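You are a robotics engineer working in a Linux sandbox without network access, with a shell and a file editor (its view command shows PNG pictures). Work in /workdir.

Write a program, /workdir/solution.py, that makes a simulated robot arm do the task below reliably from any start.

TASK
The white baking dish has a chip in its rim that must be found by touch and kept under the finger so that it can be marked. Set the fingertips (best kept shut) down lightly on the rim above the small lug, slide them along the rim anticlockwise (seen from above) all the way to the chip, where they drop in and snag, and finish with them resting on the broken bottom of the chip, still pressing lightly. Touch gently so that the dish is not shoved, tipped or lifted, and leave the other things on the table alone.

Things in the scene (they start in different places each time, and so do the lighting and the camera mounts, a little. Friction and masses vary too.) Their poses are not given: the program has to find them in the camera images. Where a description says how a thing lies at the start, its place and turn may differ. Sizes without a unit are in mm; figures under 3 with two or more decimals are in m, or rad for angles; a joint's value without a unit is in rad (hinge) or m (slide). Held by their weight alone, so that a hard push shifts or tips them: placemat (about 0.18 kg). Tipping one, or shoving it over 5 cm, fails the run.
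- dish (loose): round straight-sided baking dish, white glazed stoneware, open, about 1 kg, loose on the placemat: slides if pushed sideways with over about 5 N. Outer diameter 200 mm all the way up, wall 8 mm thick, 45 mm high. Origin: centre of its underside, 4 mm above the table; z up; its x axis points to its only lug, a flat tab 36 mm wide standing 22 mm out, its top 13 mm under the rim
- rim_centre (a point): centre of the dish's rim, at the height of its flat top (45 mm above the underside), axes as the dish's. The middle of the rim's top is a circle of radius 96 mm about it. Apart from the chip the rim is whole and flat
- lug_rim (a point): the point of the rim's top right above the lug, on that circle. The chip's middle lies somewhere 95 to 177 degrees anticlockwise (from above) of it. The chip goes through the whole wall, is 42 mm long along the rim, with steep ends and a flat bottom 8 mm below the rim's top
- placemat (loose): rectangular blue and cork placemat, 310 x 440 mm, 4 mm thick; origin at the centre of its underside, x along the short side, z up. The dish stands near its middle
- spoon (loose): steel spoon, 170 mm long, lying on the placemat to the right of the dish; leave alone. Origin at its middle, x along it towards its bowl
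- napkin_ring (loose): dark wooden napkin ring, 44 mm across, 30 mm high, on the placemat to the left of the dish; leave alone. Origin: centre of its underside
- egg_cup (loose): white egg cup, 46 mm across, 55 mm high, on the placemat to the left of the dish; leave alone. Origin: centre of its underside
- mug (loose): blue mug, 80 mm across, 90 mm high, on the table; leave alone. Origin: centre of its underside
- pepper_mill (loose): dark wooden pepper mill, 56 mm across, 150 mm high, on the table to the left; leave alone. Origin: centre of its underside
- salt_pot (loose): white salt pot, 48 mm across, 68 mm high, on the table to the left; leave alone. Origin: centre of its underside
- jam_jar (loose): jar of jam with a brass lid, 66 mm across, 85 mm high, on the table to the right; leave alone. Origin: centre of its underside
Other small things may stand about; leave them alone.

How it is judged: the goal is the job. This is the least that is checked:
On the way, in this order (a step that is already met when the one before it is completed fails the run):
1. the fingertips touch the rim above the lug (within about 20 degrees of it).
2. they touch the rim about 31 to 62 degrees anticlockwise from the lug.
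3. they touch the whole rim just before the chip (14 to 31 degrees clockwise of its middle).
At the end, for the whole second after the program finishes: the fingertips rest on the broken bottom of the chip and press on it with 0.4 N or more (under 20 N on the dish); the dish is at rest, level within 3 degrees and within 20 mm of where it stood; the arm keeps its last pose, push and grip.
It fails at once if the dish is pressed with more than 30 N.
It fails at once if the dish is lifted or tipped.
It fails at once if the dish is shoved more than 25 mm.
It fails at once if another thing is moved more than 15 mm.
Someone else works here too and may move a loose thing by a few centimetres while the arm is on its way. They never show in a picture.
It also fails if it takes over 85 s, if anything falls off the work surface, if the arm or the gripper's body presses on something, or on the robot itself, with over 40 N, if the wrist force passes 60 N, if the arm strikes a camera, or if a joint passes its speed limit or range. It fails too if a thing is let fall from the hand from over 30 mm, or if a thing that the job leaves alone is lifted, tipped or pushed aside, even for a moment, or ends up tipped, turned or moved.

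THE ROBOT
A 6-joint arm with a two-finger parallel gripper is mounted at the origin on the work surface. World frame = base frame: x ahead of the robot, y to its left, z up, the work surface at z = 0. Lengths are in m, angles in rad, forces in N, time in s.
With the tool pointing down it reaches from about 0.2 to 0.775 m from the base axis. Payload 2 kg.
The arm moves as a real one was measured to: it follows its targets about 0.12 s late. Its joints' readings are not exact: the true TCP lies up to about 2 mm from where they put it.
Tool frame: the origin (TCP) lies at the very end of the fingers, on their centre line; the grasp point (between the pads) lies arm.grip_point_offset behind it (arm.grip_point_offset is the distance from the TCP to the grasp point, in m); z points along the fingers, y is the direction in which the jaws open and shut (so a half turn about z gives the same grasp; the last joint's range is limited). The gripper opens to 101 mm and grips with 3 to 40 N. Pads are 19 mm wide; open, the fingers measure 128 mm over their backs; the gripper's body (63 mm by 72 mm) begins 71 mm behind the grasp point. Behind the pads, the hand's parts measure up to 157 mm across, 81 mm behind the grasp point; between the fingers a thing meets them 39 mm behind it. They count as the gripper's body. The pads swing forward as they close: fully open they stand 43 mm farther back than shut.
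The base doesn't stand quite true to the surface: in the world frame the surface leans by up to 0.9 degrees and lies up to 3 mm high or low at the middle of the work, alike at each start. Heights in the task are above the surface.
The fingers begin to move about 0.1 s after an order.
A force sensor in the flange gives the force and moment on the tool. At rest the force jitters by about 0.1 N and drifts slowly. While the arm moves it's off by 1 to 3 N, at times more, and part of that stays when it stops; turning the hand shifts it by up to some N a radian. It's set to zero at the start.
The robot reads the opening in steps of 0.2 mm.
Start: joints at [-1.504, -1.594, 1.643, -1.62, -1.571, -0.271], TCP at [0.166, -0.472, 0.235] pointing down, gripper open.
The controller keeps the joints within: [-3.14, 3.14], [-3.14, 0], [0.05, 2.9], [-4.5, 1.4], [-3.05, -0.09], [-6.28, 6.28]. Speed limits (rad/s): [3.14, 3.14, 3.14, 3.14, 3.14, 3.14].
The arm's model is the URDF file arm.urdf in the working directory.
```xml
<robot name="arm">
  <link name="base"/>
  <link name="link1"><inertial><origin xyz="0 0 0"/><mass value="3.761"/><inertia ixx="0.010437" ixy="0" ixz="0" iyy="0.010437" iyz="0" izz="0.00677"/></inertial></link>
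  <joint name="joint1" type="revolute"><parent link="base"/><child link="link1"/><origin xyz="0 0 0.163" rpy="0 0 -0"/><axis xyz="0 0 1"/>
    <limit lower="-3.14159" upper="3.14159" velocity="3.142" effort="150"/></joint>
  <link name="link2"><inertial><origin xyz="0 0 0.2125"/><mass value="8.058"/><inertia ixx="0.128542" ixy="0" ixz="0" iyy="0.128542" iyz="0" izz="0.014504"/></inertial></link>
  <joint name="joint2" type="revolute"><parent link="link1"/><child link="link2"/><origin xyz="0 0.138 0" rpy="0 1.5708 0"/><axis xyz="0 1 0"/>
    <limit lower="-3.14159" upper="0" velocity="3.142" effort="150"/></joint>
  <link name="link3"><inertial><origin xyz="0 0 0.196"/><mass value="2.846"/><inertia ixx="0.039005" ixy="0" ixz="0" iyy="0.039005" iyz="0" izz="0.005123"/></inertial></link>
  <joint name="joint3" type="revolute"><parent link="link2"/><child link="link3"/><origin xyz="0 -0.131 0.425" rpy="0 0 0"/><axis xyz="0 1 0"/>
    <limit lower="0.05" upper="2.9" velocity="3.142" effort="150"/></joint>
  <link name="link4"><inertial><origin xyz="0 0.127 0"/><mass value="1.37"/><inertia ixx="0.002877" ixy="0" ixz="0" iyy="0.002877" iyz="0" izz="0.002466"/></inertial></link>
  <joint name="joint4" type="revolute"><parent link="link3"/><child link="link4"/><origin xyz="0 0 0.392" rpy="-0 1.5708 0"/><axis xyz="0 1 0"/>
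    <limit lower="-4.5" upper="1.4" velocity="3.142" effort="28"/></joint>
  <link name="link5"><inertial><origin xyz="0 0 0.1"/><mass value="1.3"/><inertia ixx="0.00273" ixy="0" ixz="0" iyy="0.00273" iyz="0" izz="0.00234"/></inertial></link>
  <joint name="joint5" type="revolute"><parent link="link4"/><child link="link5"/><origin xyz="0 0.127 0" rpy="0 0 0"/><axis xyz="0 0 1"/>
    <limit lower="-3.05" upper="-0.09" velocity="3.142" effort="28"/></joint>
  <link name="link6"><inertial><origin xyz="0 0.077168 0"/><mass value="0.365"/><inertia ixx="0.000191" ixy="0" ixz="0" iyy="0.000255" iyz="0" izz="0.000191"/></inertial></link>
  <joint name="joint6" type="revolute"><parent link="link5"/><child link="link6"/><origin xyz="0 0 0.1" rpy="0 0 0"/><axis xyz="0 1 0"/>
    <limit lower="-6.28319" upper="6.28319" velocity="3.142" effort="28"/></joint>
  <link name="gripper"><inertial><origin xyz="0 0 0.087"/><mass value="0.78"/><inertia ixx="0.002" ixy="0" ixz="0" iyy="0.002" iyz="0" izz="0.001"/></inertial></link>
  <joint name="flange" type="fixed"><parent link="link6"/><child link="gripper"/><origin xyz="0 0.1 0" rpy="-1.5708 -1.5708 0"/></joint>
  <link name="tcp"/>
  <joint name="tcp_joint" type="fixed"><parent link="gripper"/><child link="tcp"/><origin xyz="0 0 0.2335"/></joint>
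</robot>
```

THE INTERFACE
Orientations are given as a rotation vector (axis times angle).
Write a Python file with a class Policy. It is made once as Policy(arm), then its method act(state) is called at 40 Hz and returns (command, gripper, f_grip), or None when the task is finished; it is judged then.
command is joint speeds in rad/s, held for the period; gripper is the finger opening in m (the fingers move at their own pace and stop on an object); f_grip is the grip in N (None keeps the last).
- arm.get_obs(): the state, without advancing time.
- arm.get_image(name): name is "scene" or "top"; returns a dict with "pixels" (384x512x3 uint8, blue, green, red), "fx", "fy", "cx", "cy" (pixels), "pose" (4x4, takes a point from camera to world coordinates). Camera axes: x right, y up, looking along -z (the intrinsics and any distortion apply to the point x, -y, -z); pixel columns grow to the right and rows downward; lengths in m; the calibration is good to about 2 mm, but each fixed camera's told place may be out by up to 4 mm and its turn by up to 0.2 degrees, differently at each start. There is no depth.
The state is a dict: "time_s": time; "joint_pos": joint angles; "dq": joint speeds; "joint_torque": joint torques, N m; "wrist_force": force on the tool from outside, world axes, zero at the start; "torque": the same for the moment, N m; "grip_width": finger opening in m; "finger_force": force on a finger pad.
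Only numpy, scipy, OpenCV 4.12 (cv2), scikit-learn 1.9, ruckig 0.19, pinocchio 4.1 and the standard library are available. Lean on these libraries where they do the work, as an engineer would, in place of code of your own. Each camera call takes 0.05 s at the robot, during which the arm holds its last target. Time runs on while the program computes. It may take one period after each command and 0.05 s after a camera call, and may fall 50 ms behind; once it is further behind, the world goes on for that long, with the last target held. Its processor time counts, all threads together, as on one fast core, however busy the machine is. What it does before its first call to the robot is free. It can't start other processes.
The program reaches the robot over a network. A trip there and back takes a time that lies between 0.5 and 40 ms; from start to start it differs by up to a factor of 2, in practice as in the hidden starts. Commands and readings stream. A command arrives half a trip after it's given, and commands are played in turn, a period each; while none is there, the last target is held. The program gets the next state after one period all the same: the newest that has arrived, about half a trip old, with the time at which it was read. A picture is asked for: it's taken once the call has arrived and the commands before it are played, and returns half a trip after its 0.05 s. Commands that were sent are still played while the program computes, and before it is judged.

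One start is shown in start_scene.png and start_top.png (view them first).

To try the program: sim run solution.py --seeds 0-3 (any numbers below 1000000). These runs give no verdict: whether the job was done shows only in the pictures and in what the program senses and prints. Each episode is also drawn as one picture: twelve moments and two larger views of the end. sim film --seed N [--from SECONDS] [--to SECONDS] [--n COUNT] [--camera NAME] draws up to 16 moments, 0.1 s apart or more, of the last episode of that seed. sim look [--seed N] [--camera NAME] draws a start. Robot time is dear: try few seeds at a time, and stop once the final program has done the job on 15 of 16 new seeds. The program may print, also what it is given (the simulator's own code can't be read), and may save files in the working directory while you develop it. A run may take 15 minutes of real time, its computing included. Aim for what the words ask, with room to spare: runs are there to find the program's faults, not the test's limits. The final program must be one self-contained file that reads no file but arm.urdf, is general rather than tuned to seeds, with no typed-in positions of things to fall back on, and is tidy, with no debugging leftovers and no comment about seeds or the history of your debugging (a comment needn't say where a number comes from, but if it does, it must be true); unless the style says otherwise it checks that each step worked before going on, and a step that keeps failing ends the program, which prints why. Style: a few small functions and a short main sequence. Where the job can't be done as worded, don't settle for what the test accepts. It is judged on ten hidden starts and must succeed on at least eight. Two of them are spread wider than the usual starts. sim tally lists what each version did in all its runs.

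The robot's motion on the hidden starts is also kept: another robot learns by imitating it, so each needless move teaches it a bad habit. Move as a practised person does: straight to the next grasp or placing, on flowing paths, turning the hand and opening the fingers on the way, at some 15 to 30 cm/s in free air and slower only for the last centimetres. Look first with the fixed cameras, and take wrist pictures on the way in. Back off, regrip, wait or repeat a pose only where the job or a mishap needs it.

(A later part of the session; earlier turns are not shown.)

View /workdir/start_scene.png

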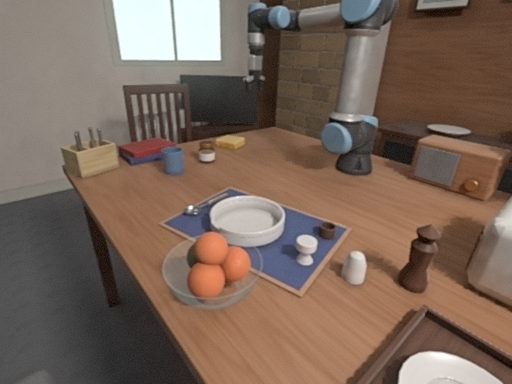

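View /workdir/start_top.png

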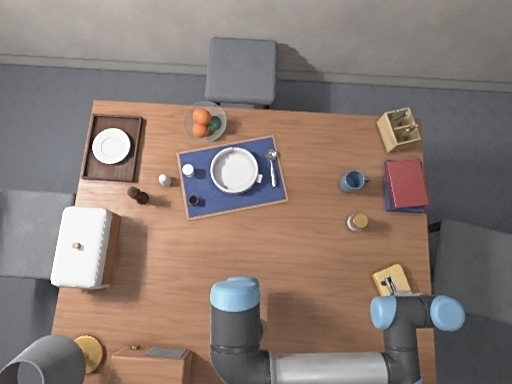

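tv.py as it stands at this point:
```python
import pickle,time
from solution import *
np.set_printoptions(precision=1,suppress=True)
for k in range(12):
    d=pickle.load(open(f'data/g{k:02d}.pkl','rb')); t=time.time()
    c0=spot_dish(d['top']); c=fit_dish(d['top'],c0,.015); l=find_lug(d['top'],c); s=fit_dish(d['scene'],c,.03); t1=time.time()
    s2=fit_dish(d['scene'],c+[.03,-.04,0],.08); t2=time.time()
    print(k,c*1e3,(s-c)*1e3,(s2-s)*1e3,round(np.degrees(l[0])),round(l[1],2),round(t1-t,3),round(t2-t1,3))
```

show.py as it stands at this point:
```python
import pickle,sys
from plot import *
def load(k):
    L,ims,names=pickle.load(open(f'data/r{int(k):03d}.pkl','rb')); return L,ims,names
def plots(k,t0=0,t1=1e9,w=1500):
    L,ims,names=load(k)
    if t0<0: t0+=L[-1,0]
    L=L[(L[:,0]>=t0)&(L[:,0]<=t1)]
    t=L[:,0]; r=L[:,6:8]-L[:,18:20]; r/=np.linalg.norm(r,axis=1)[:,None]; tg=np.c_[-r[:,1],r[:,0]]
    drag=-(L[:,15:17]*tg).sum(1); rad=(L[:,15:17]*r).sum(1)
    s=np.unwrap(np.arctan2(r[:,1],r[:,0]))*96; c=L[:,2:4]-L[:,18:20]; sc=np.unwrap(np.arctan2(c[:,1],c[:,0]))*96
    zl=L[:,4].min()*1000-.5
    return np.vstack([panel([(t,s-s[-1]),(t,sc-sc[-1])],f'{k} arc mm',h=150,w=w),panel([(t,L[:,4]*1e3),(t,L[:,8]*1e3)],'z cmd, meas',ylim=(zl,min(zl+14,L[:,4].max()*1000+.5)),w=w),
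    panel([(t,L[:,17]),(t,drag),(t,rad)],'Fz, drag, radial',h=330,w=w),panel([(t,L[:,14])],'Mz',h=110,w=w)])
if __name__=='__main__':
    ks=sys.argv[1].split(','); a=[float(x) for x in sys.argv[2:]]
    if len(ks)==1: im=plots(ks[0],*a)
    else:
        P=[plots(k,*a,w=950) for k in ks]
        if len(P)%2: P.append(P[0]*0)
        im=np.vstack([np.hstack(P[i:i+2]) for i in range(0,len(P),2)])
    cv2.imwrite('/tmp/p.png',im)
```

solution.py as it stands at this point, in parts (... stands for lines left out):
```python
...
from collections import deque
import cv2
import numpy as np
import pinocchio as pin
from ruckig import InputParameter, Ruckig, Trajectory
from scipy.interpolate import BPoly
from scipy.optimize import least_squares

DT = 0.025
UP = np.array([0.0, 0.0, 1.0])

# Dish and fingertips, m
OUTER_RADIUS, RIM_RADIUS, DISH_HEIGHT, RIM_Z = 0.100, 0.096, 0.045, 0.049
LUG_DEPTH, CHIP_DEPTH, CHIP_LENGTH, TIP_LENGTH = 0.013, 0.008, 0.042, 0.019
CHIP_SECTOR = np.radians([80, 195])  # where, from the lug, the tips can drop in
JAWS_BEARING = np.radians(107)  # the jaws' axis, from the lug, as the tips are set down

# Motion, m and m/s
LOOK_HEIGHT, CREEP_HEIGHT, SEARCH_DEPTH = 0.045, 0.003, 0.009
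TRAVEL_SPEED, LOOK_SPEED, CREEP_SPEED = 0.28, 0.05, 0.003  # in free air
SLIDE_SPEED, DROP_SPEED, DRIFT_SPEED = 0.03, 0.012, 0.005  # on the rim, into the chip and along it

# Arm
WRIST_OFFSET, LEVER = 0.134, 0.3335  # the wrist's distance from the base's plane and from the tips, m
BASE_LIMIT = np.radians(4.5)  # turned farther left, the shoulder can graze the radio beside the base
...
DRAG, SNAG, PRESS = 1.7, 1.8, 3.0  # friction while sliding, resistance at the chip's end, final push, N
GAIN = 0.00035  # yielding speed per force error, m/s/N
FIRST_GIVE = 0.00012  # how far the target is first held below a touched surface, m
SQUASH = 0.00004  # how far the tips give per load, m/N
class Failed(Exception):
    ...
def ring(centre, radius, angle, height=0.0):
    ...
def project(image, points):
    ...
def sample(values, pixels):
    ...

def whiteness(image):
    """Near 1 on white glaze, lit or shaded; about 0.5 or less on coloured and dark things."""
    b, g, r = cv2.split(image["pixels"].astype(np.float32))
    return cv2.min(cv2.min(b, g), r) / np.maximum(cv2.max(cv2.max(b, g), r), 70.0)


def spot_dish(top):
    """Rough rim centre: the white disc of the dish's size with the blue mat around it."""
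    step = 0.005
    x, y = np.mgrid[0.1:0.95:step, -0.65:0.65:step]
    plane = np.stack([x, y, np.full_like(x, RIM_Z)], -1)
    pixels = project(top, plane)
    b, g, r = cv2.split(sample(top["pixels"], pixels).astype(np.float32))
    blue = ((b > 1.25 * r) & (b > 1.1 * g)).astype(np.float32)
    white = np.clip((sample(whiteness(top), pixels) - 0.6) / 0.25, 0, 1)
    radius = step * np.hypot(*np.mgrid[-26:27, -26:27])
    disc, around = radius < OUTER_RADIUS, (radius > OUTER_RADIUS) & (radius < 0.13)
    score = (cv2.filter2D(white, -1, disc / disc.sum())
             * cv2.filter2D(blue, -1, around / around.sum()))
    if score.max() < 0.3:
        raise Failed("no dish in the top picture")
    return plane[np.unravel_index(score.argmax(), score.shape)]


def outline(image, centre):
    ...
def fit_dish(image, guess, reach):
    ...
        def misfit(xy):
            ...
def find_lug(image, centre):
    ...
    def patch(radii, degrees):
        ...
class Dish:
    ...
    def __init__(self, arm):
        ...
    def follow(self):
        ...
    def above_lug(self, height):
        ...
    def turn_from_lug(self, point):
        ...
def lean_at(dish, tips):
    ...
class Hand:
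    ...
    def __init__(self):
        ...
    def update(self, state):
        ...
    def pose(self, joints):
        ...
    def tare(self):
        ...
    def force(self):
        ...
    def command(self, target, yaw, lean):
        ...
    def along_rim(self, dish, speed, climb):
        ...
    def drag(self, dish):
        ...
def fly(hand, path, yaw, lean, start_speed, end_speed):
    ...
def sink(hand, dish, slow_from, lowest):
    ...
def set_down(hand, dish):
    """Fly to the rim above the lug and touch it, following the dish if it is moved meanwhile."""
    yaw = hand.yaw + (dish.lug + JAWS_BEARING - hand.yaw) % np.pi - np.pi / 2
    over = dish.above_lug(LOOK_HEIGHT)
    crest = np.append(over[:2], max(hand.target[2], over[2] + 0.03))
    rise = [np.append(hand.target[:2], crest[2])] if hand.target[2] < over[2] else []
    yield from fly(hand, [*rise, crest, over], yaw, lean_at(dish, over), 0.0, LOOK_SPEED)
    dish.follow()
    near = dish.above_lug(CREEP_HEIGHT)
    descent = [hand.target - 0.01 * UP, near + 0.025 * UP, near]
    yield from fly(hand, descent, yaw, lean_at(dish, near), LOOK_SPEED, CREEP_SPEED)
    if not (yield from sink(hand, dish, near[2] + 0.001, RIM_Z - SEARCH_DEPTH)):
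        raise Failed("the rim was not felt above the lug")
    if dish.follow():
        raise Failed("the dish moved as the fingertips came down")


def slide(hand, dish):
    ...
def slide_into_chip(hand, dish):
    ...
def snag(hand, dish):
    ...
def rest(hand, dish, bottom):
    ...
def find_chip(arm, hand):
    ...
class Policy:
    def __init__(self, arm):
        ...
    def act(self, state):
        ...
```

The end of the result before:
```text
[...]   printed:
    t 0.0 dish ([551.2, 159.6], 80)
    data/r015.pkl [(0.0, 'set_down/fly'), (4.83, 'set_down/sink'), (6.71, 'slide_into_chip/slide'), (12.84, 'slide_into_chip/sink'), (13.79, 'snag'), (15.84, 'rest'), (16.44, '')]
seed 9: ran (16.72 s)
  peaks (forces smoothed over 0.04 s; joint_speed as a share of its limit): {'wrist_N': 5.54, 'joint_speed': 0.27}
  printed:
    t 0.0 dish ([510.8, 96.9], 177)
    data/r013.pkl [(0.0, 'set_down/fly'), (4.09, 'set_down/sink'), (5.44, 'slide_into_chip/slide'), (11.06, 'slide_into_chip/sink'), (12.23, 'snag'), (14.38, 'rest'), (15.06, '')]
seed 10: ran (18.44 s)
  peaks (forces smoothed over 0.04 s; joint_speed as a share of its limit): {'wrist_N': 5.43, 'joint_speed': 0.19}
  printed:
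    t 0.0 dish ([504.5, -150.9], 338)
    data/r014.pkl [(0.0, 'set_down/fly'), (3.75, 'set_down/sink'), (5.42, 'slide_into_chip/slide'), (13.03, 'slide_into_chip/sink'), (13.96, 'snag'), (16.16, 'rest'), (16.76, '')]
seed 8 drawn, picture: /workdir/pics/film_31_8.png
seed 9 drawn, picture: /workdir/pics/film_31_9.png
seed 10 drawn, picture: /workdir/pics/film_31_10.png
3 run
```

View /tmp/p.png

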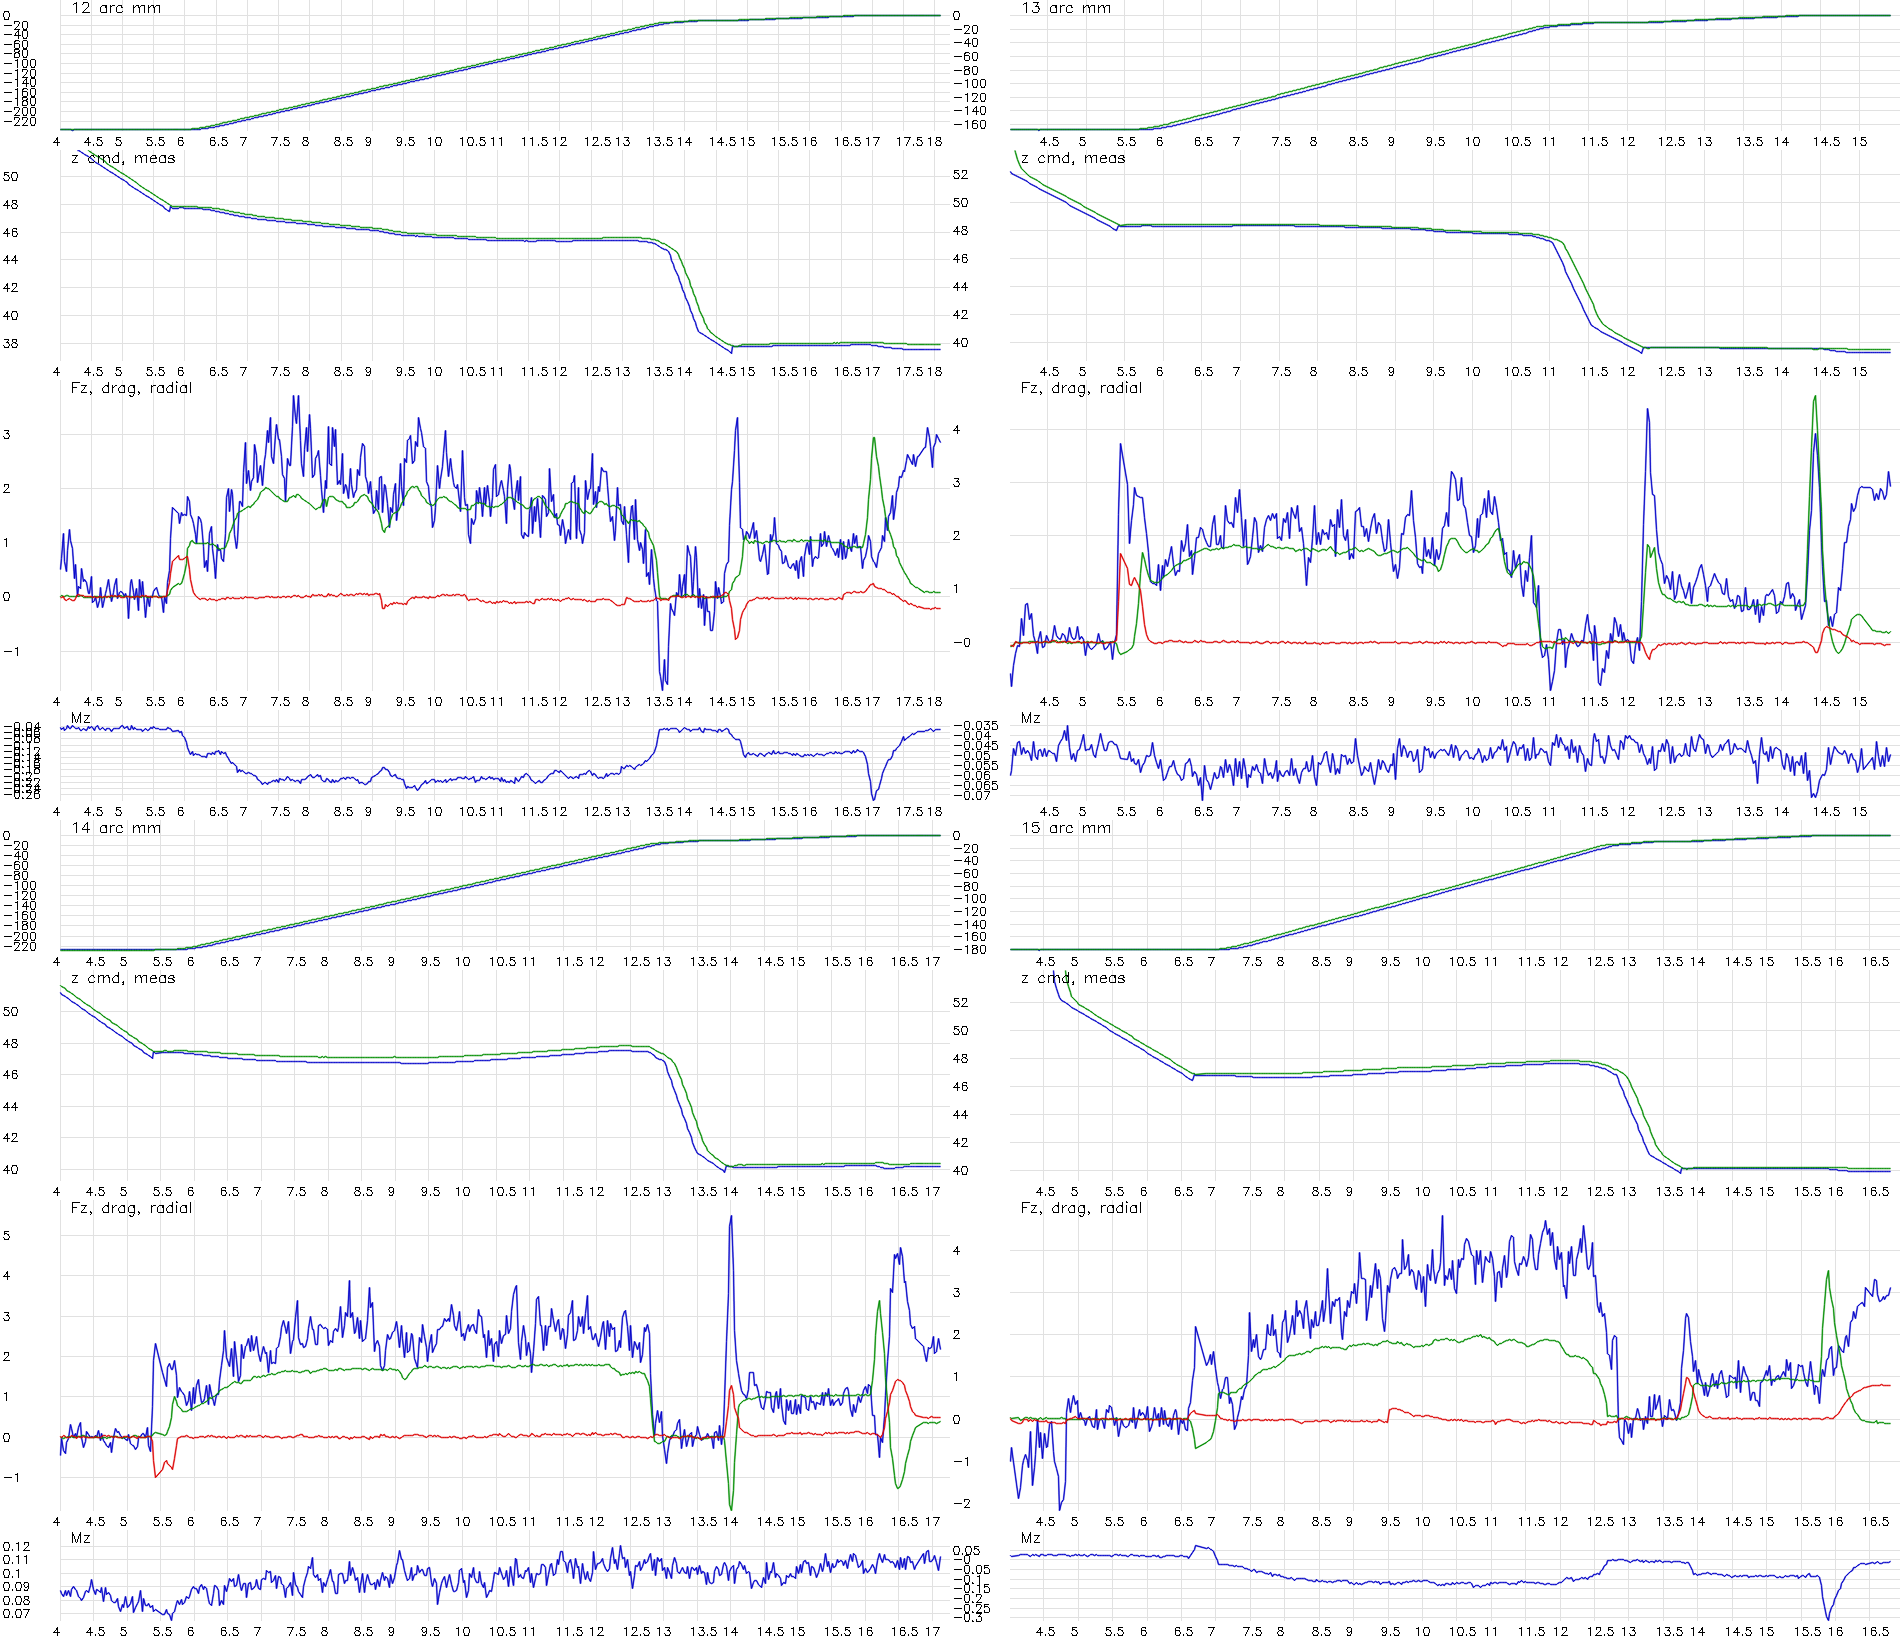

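```bash
cd /workdir; cat > chk.py <<'E'
import sys
from show import *
from solution import *
T=[]
for k in range(int(sys.argv[1]),int(sys.argv[2])+1):
    L,ims,names=load(k); t=L[:,0]
    ts=[x for x,n in names if n.endswith('/slide')][-1]; tk=[x for x,n in names if n=='slide_into_chip/sink'][-1]
    r=L[:,6:8]-L[:,18:20]; r/=np.linalg.norm(r,axis=1)[:,None]; tg=np.c_[-r[:,1],r[:,0]]; drag=-(L[:,15:17]*tg).sum(1)
    m=(t>ts+.6)&(t<tk-.6); turn=np.degrees((np.arctan2(r[-1,1],r[-1,0])-L[-1,21])%(2*np.pi))
    sn=[x for x,n in names if n=='snag'][-1]; i=np.searchsorted(t,sn)
    c0=fit_dish(ims[1][2],L[0,18:21],.03); cs=[fit_dish(x[2],c0,.08) for x in ims[2:] if x[1]=='scene']
    print(k,'phases',len(names),'drag %.1f-%.1f'%(drag[m].min(),drag[m].max()),'z0 %.1f'%(np.interp(ts,t,L[:,8])*1e3),'depth %.1f'%((L[m,8][-1]-L[-1,8])*1e3),'turn %.0f'%turn,'play %.1f'%(np.linalg.norm(L[i,6:8]-L[-1,6:8])*1e3),
      'endF %.1f'%L[-8:,17].mean(),'defl %.2f'%((L[-1,8]-L[-1,4])*1e3),'q1max %.1f'%np.degrees(L[:,22].max()),'shift',[None if c is None else round(float(np.linalg.norm(c-c0))*1e3,1) for c in cs])
    a,b=ims[1][2],ims[-1][2]; u,v=project(a,c0).astype(int)
    cr=lambda im:cv2.resize(im[max(v-75,0):v+75,u-125:u+125],(500,300),interpolation=2)
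    u2,v2=project(b,L[-1,6:9]).astype(int)
    T.append(np.hstack([cr(cv2.absdiff(a['pixels'],b['pixels'])*2),cv2.resize(b['pixels'][v2-25:v2+25,u2-35:u2+35],(420,300),interpolation=2)]))
if len(T)%2:T.append(T[0]*0)
cv2.imwrite('/tmp/z.png',np.vstack([np.hstack(T[i:i+2]) for i in range(0,len(T),2)]))
E
python3 chk.py 8 15; sim run dev.py --seeds 100-103 | grep -v drawn; python3 chk.py 12 19
```

View /tmp/z.png

```text
8 phases 7 drag 0.9-2.6 z0 48.2 depth 7.7 turn 157 play 9.4 endF 2.4 defl 0.25 q1max 1.2 shift [0.3, 0.0, 0.3]
9 phases 7 drag 0.9-2.0 z0 47.1 depth 7.5 turn 164 play 8.0 endF 3.2 defl 0.15 q1max 4.6 shift [0.2, 0.2, 0.8]
10 phases 7 drag 1.3-1.8 z0 47.6 depth 8.2 turn 146 play 9.5 endF 3.0 defl 0.32 q1max -6.4 shift [0.2, 0.7, 1.5]
11 phases 13 drag 1.2-2.0 z0 48.2 depth 8.0 turn 147 play 7.8 endF 2.7 defl 0.33 q1max 4.5 shift [0.2, 0.2, 1.2, 0.9, 3.0, 3.1, 2.2]
12 phases 7 drag 0.9-2.0 z0 47.8 depth 7.7 turn 142 play 9.7 endF 2.8 defl 0.38 q1max 3.3 shift [0.2, 0.2, 0.6]
13 phases 7 drag 1.3-2.1 z0 48.4 depth 8.4 turn 100 play 9.7 endF 2.8 defl 0.22 q1max -4.5 shift [0.4, 0.5, 0.6]
14 phases 7 drag 0.8-1.8 z0 47.5 depth 7.5 turn 136 play 10.0 endF 2.2 defl 0.19 q1max -20.8 shift [0.1, 0.4, 0.6]
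15 phases 7 drag 0.7-2.0 z0 46.9 depth 7.8 turn 108 play 9.0 endF 2.9 defl 0.19 q1max 4.6 shift [0.8, 0.6, 0.6]
seed 100: ran (20.1 s, 0.23 s of it while the program computed)
  peaks (forces smoothed over 0.04 s; joint_speed as a share of its limit): {'wrist_N': 6.15, 'joint_speed': 0.21}
  printed:
    t 0.0 dish ([470.5, 37.1], 325)
    data/r018.pkl [(0.0, 'set_down/fly'), (4.24, 'set_down/sink'), (5.97, 'slide_into_chip/slide'), (14.64, 'slide_into_chip/sink'), (15.59, 'snag'), (17.34, 'rest'), (18.42, '')]
seed 101: ran (19.96 s, 0.12 s of it while the program computed)
  peaks (forces smoothed over 0.04 s; joint_speed as a share of its limit): {'wrist_N': 4.24, 'joint_speed': 0.2}
  printed:
    t 0.0 dish ([555.2, -142.5], 179)
    data/r017.pkl [(0.0, 'set_down/fly'), (3.61, 'set_down/sink'), (4.86, 'slide_into_chip/slide'), (15.0, 'slide_into_chip/sink'), (16.1, 'snag'), (17.8, 'rest'), (18.3, '')]
seed 102: ran (20.7 s, 0.09 s of it while the program computed)
  peaks (forces smoothed over 0.04 s; joint_speed as a share of its limit): {'wrist_N': 3.72, 'joint_speed': 0.32}
  printed:
    t 0.0 dish ([610.1, -29.0], 238)
    data/r019.pkl [(0.0, 'set_down/fly'), (3.92, 'set_down/sink'), (5.57, 'slide_into_chip/slide'), (15.88, 'slide_into_chip/sink'), (16.85, 'snag'), (18.5, 'rest'), (19.02, '')]
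seed 103: ran (19.73 s, 0.23 s of it while the program computed)
  peaks (forces smoothed over 0.04 s; joint_speed as a share of its limit): {'wrist_N': 5.31, 'joint_speed': 0.2}
  printed:
    t 0.0 dish ([463.1, -6.7], 298)
    data/r016.pkl [(0.0, 'set_down/fly'), (3.95, 'set_down/sink'), (5.42, 'slide_into_chip/slide'), (14.32, 'slide_into_chip/sink'), (15.25, 'snag'), (17.3, 'rest'), (18.07, '')]
4 run
12 phases 7 drag 0.9-2.0 z0 47.8 depth 7.7 turn 142 play 9.7 endF 2.8 defl 0.38 q1max 3.3 shift [0.2, 0.2, 0.6]
13 phases 7 drag 1.3-2.1 z0 48.4 depth 8.4 turn 100 play 9.7 endF 2.8 defl 0.22 q1max -4.5 shift [0.4, 0.5, 0.6]
14 phases 7 drag 0.8-1.8 z0 47.5 depth 7.5 turn 136 play 10.0 endF 2.2 defl 0.19 q1max -20.8 shift [0.1, 0.4, 0.6]
15 phases 7 drag 0.7-2.0 z0 46.9 depth 7.8 turn 108 play 9.0 endF 2.9 defl 0.19 q1max 4.6 shift [0.8, 0.6, 0.6]
16 phases 7 drag 1.0-1.8 z0 48.0 depth 7.5 turn 158 play 9.2 endF 3.5 defl 0.21 q1max -5.5 shift [0.0, 0.4, 0.6]
17 phases 7 drag 1.5-1.8 z0 48.7 depth 8.2 turn 180 play 7.3 endF 3.0 defl 0.31 q1max -24.1 shift [0.1, 0.2, 0.4]
18 phases 7 drag 0.9-1.8 z0 47.3 depth 7.5 turn 154 play 7.8 endF 2.5 defl 0.18 q1max -0.1 shift [0.3, 0.7, 1.2]
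19 phases 7 drag 1.2-1.7 z0 47.5 depth 7.7 turn 182 play 7.1 endF 2.8 defl 0.31 q1max -7.0 shift [0.1, 0.2, 0.4]
```

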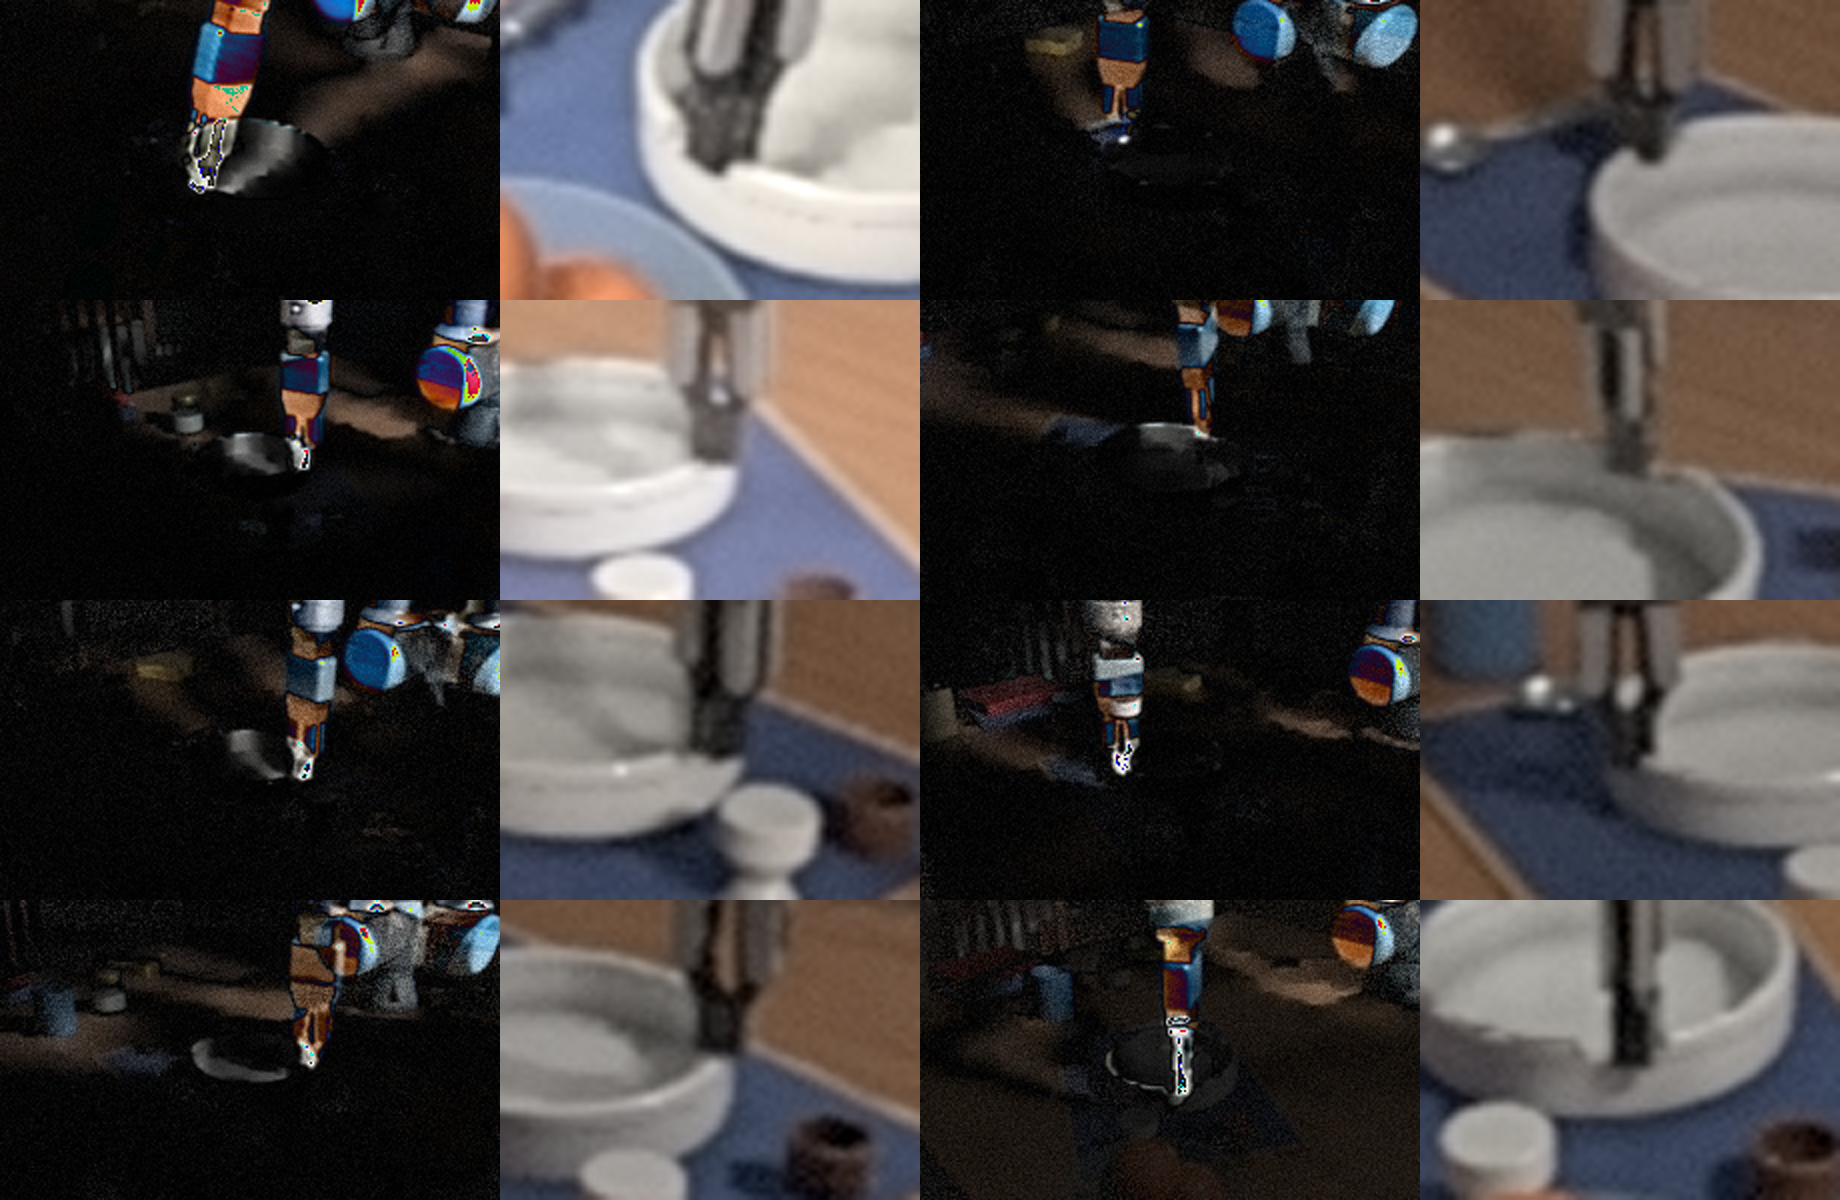

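```bash
cd /workdir; python3 - <<'E'
s=open('solution.py').read()
def rep(a,b):
    global s
    assert a in s,a
    s=s.replace(a,b)
rep("np.radians([80, 195])  # where, from the lug, the tips can drop in","np.radians([70, 205])  # where, from the lug, the tips can drop in, with room to spare")
rep("np.radians(107)","np.radians(103)")
rep("0.045, 0.003, 0.009","0.045, 0.005, 0.009")
open('solution.py','w').write(s)
E
cat > nudge_early.py <<'E'
exec(open('dev.py').read())
_i=Dish.__init__
def init(s,arm):
    _i(s,arm); d=np.array([-.03,.03,0]); s.centre=s.centre+d; s.in_scene=s.in_scene+d
Dish.__init__=init
E
cat > nudge_late.py <<'E'
exec(open('nudge_early.py').read())
_f=Dish.follow; n=[0]
def follow(s):
    n[0]+=1
    return False if n[0]==1 else _f(s)
Dish.follow=follow
E
sim run nudge_early.py --seeds 11; sim run nudge_late.py --seeds 4; python3 chk.py 20 21
for s in $(seq 200 247); do sim look --seed $s --camera top; done | awk '{print $2}' > looks.txt
python3 - <<'E'
import pickle
from solution import *
D=[pickle.load(open(f'data/g{k:02d}.pkl','rb'))['top'] for k in range(12)]
im=dict(D[0]); P=np.mean([d['pose'] for d in D],0); u,_,v=np.linalg.svd(P[:3,:3]); P[:3,:3]=u@v; im['pose']=P
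T=[];R=[]
for f in open('looks.txt').read().split():
    im['pixels']=cv2.imread(f); assert im['pixels'].shape==(384,512,3)
    c=fit_dish(im,spot_dish(im),.015); a,k=find_lug(im,c); R.append([*c[:2],k])
    u,v=project(im,c).astype(int); t=cv2.resize(im['pixels'][v-55:v+55,u-55:u+55],(220,220),interpolation=2)
    for p in [ring(c,.096,a),ring(c,.113,a,-.013)]: cv2.circle(t,tuple(((project(im,p)-[u-55,v-55]+.5)*2).astype(int).tolist()),2,(0,0,255),-1)
    T.append(t)
print(np.min(R,0),np.max(R,0))
cv2.imwrite('/tmp/p.png',np.vstack([np.hstack(T[i:i+8]) for i in range(0,48,8)]))
E
```

View /tmp/p.png

```text
seed 11: ran (22.65 s)
  peaks (forces smoothed over 0.04 s; joint_speed as a share of its limit): {'wrist_N': 4.4, 'joint_speed': 0.26}
  printed:
    t 0.0 dish ([470.4, 134.5], 87)
    t 3.82 dish ([500.4, 104.5], 87)
    data/r020.pkl [(0.0, 'set_down/fly'), (4.77, 'set_down/sink'), (7.19, 'slide_into_chip/slide'), (17.27, 'slide_into_chip/sink'), (18.42, 'snag'), (20.22, 'rest'), (20.97, '')]
seed 11 drawn, picture: /workdir/pics/film_36_11.png
1 run
seed 4: ran (27.92 s)
  peaks (forces smoothed over 0.04 s; joint_speed as a share of its limit): {'wrist_N': 5.11, 'joint_speed': 0.24}
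  printed:
    t 0.0 dish ([523.1, -5.4], 157)
    Attempt failed: the rim was not felt above the lug
    t 9.62 dish ([553.0, -35.4], 157)
    data/r021.pkl [(0.0, 'set_down/fly'), (3.87, 'set_down/sink'), (8.54, ''), (8.57, 'set_down/fly'), (10.57, 'set_down/sink'), (12.69, 'slide_into_chip/slide'), (22.49, 'slide_into_chip/sink'), (23.64, 'snag'), (25.57, 'rest'), (26.24, '')]
seed 4 drawn, picture: /workdir/pics/film_37_4.png
1 run
20 phases 7 drag 0.9-1.9 z0 47.2 depth 8.3 turn 179 play 7.9 endF 2.9 defl 0.23 q1max 4.5 shift [0.0, 0.5, 0.4]
21 phases 10 drag 1.2-1.8 z0 48.1 depth 8.3 turn 174 play 8.6 endF 2.9 defl 0.33 q1max -13.7 shift [0.1, 0.6, 0.5]
[ 0.45049615 -0.18640933  0.43682665] [0.68627884 0.17850524 0.73817241]
```

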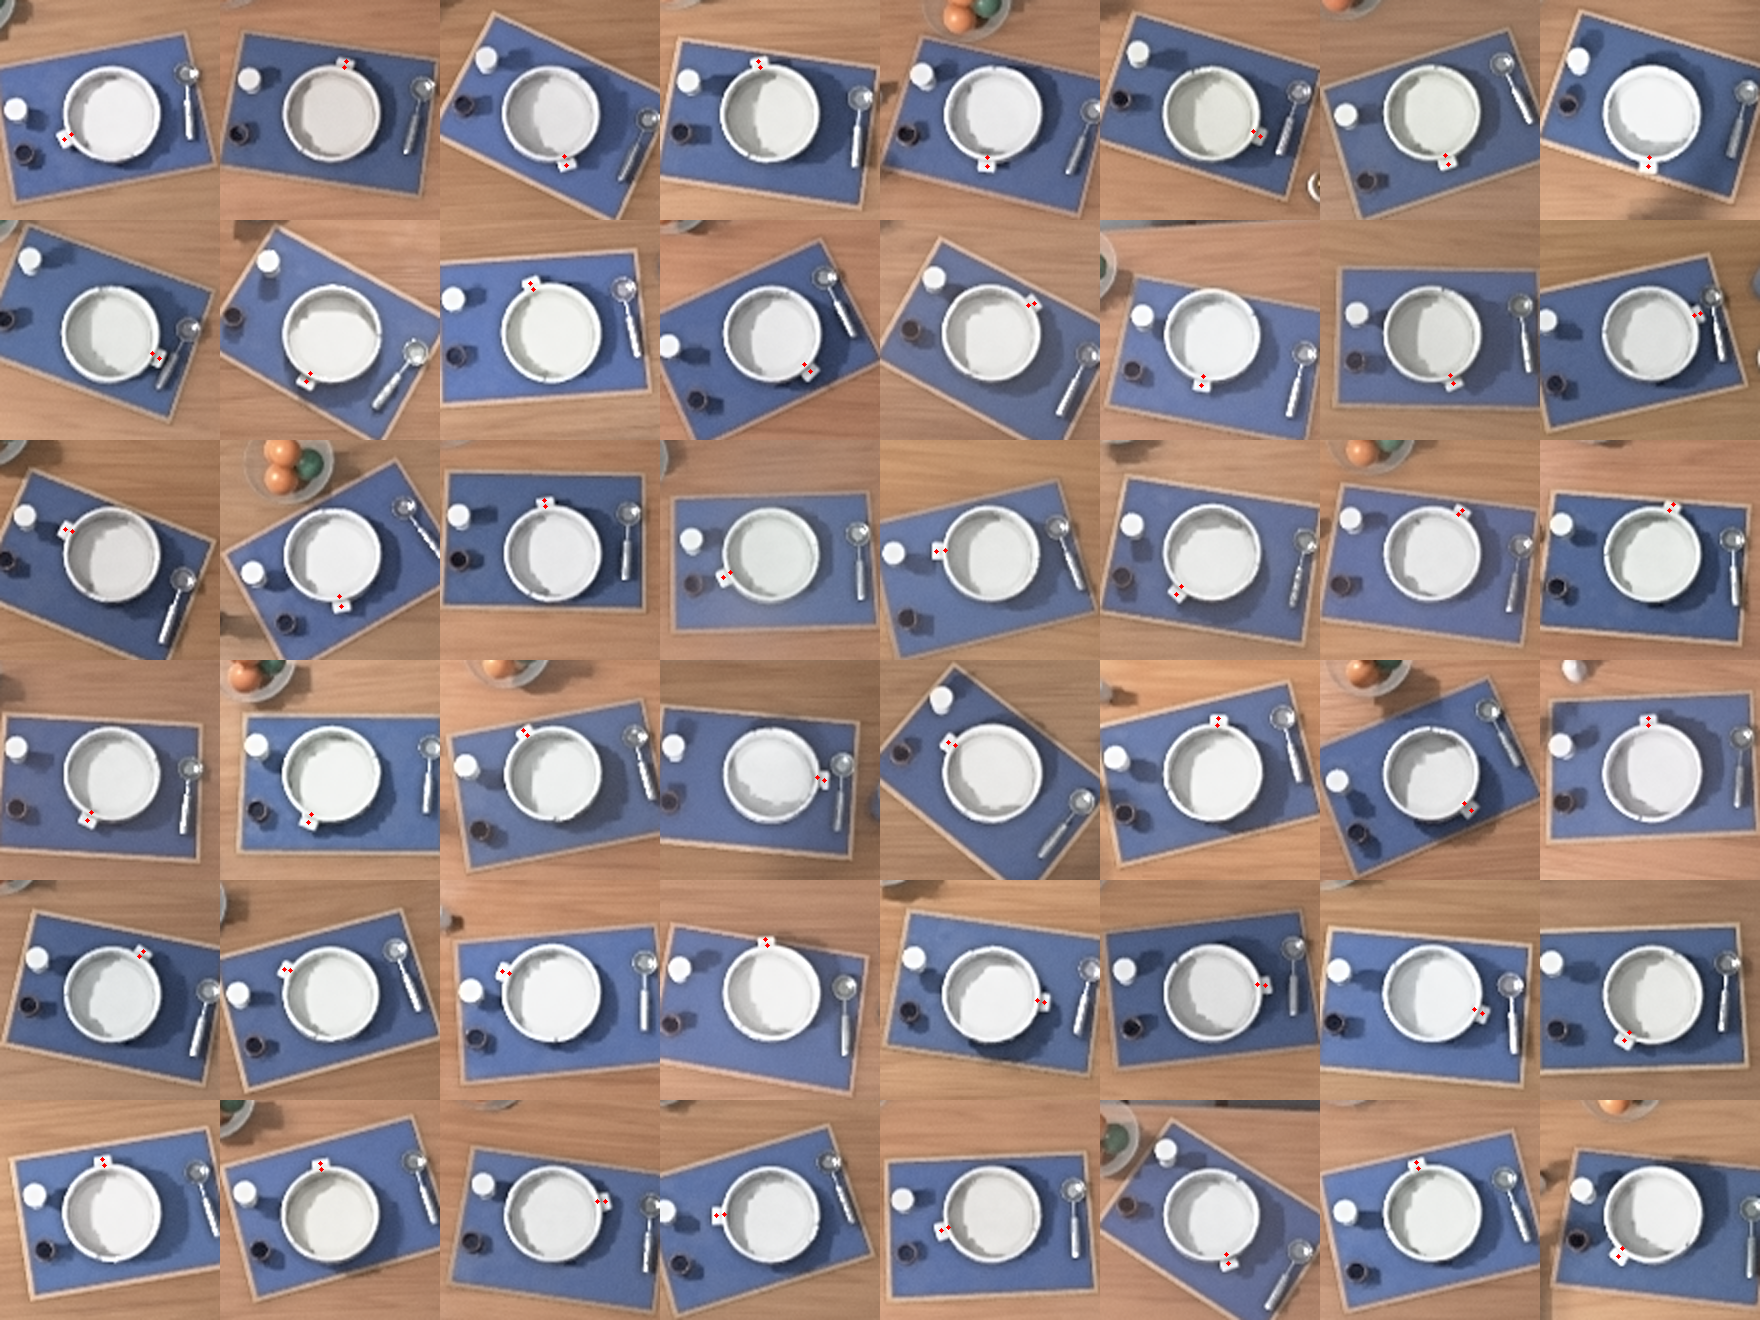

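```bash
cd /workdir; python3 - <<'E'
s=open('solution.py').read()
def rep(a,b):
    global s
    assert a in s,a
    s=s.replace(a,b)
rep('''    if not (yield from sink(hand, dish, near[2] + 0.001, RIM_Z - SEARCH_DEPTH)):
        raise Failed("the rim was not felt above the lug")
    if dish.follow():
        raise Failed("the dish moved as the fingertips came down")
''','''    touched = yield from sink(hand, dish, near[2] + 0.001, RIM_Z - SEARCH_DEPTH)
    if dish.follow():
        raise Failed("the dish moved as the fingertips came down")
    if not touched:
        raise Failed("the rim was not felt above the lug")
''')
open('solution.py','w').write(s)
import pickle
from solution import *
D=[pickle.load(open(f'data/g{k:02d}.pkl','rb'))['top'] for k in range(12)]
im=dict(D[0]); P=np.mean([d['pose'] for d in D],0); u,_,v=np.linalg.svd(P[:3,:3]); P[:3,:3]=u@v; im['pose']=P
code=s[s.index('def spot_dish'):s.index('    if score.max() < 0.3')]+'    return score\n'
for a,b in (('1.25','1.1'),('1.1','1.05')):
    g=dict(globals()); exec(code.replace('1.1 * g',b+' * g').replace('1.25 * r',a+' * r'),g); R=[]
    for f in open('looks.txt').read().split():
        im['pixels']=cv2.imread(f); sc=g['spot_dish'](im); i,j=np.unravel_index(sc.argmax(),sc.shape); m=sc.max(); sc[max(i-40,0):i+40,max(j-40,0):j+40]=0; R.append((m,sc.max()))
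    R=np.array(R); print(a,np.sort(R[:,0])[:4],np.sort(R[:,1])[-4:])
E
cat > lean.py <<'E'
exec(open('dev.py').read())
BASE_LIMIT=np.radians(-4)
E
sim run lean.py --seeds 7; sim run lean.py --seeds 1; python3 chk.py 22 23; python3 show.py 22,23 4
```

View /tmp/p.png

```text
1.25 [0.6310394  0.6698154  0.6742564  0.69442624] [0.39316973 0.40241286 0.41514483 0.48595822]
1.1 [0.7439814  0.7639081  0.8001173  0.80909896] [0.43398762 0.43580064 0.46886104 0.5301362 ]
seed 7: ran (51.32 s, 0.07 s of it while the program computed)
  peaks (forces smoothed over 0.04 s; joint_speed as a share of its limit): {'wrist_N': 7.26, 'joint_speed': 0.43}
  printed:
    t 0.0 dish ([468.1, 142.0], 351)
    Attempt failed: no chip was felt along the rim
    t 21.39 dish ([466.2, 115.8], 351)
    Attempt failed: the fingertips caught on the rim
    Attempt failed: the fingertips caught on the rim
    Stopped: three attempts failed
    data/r022.pkl [(0.0, 'set_down/fly'), (4.52, 'set_down/sink'), (6.64, 'slide_into_chip/slide'), (15.34, 'slide_into_chip/sink'), (15.49, 'slide_into_chip/slide'), (16.69, 'slide_into_chip/sink'), (17.17, 'slide_into_chip/slide'), (19.77, ''), (19.79, 'set_down/fly'), (22.27, 'set_down/sink'), (24.6, 'slide_into_chip/slide'), (34.52, 'slide_into_chip/sink'), (34.67, 'slide_into_chip/slide'), (34.73, ''), (34.75, 'set_down/fly'), (37.16, 'set_down/sink'), (39.48, 'slide_into_chip/slide'), (49.41, 'slide_into_chip/sink'), (49.56, 'slide_into_chip/slide'), (49.61, '')]
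seed 7 drawn, picture: /workdir/pics/film_38_7.png
1 run
seed 1: ran (20.0 s)
  peaks (forces smoothed over 0.04 s; joint_speed as a share of its limit): {'wrist_N': 5.01, 'joint_speed': 0.41}
  printed:
    t 0.0 dish ([581.5, 169.3], 216)
    data/r023.pkl [(0.0, 'set_down/fly'), (4.28, 'set_down/sink'), (6.08, 'slide_into_chip/slide'), (14.07, 'slide_into_chip/sink'), (15.19, 'snag'), (17.39, 'rest'), (18.34, '')]
seed 1 drawn, picture: /workdir/pics/film_39_1.png
1 run
Traceback (most recent call last):
  File "/workdir/chk.py", line 10, in <module>
    sn=[x for x,n in names if n=='snag'][-1]; i=np.searchsorted(t,sn)
       ~~~~~~~~~~~~~~~~~~~~~~~~~~~~~~~~~^^^^
IndexError: list index out of range
```

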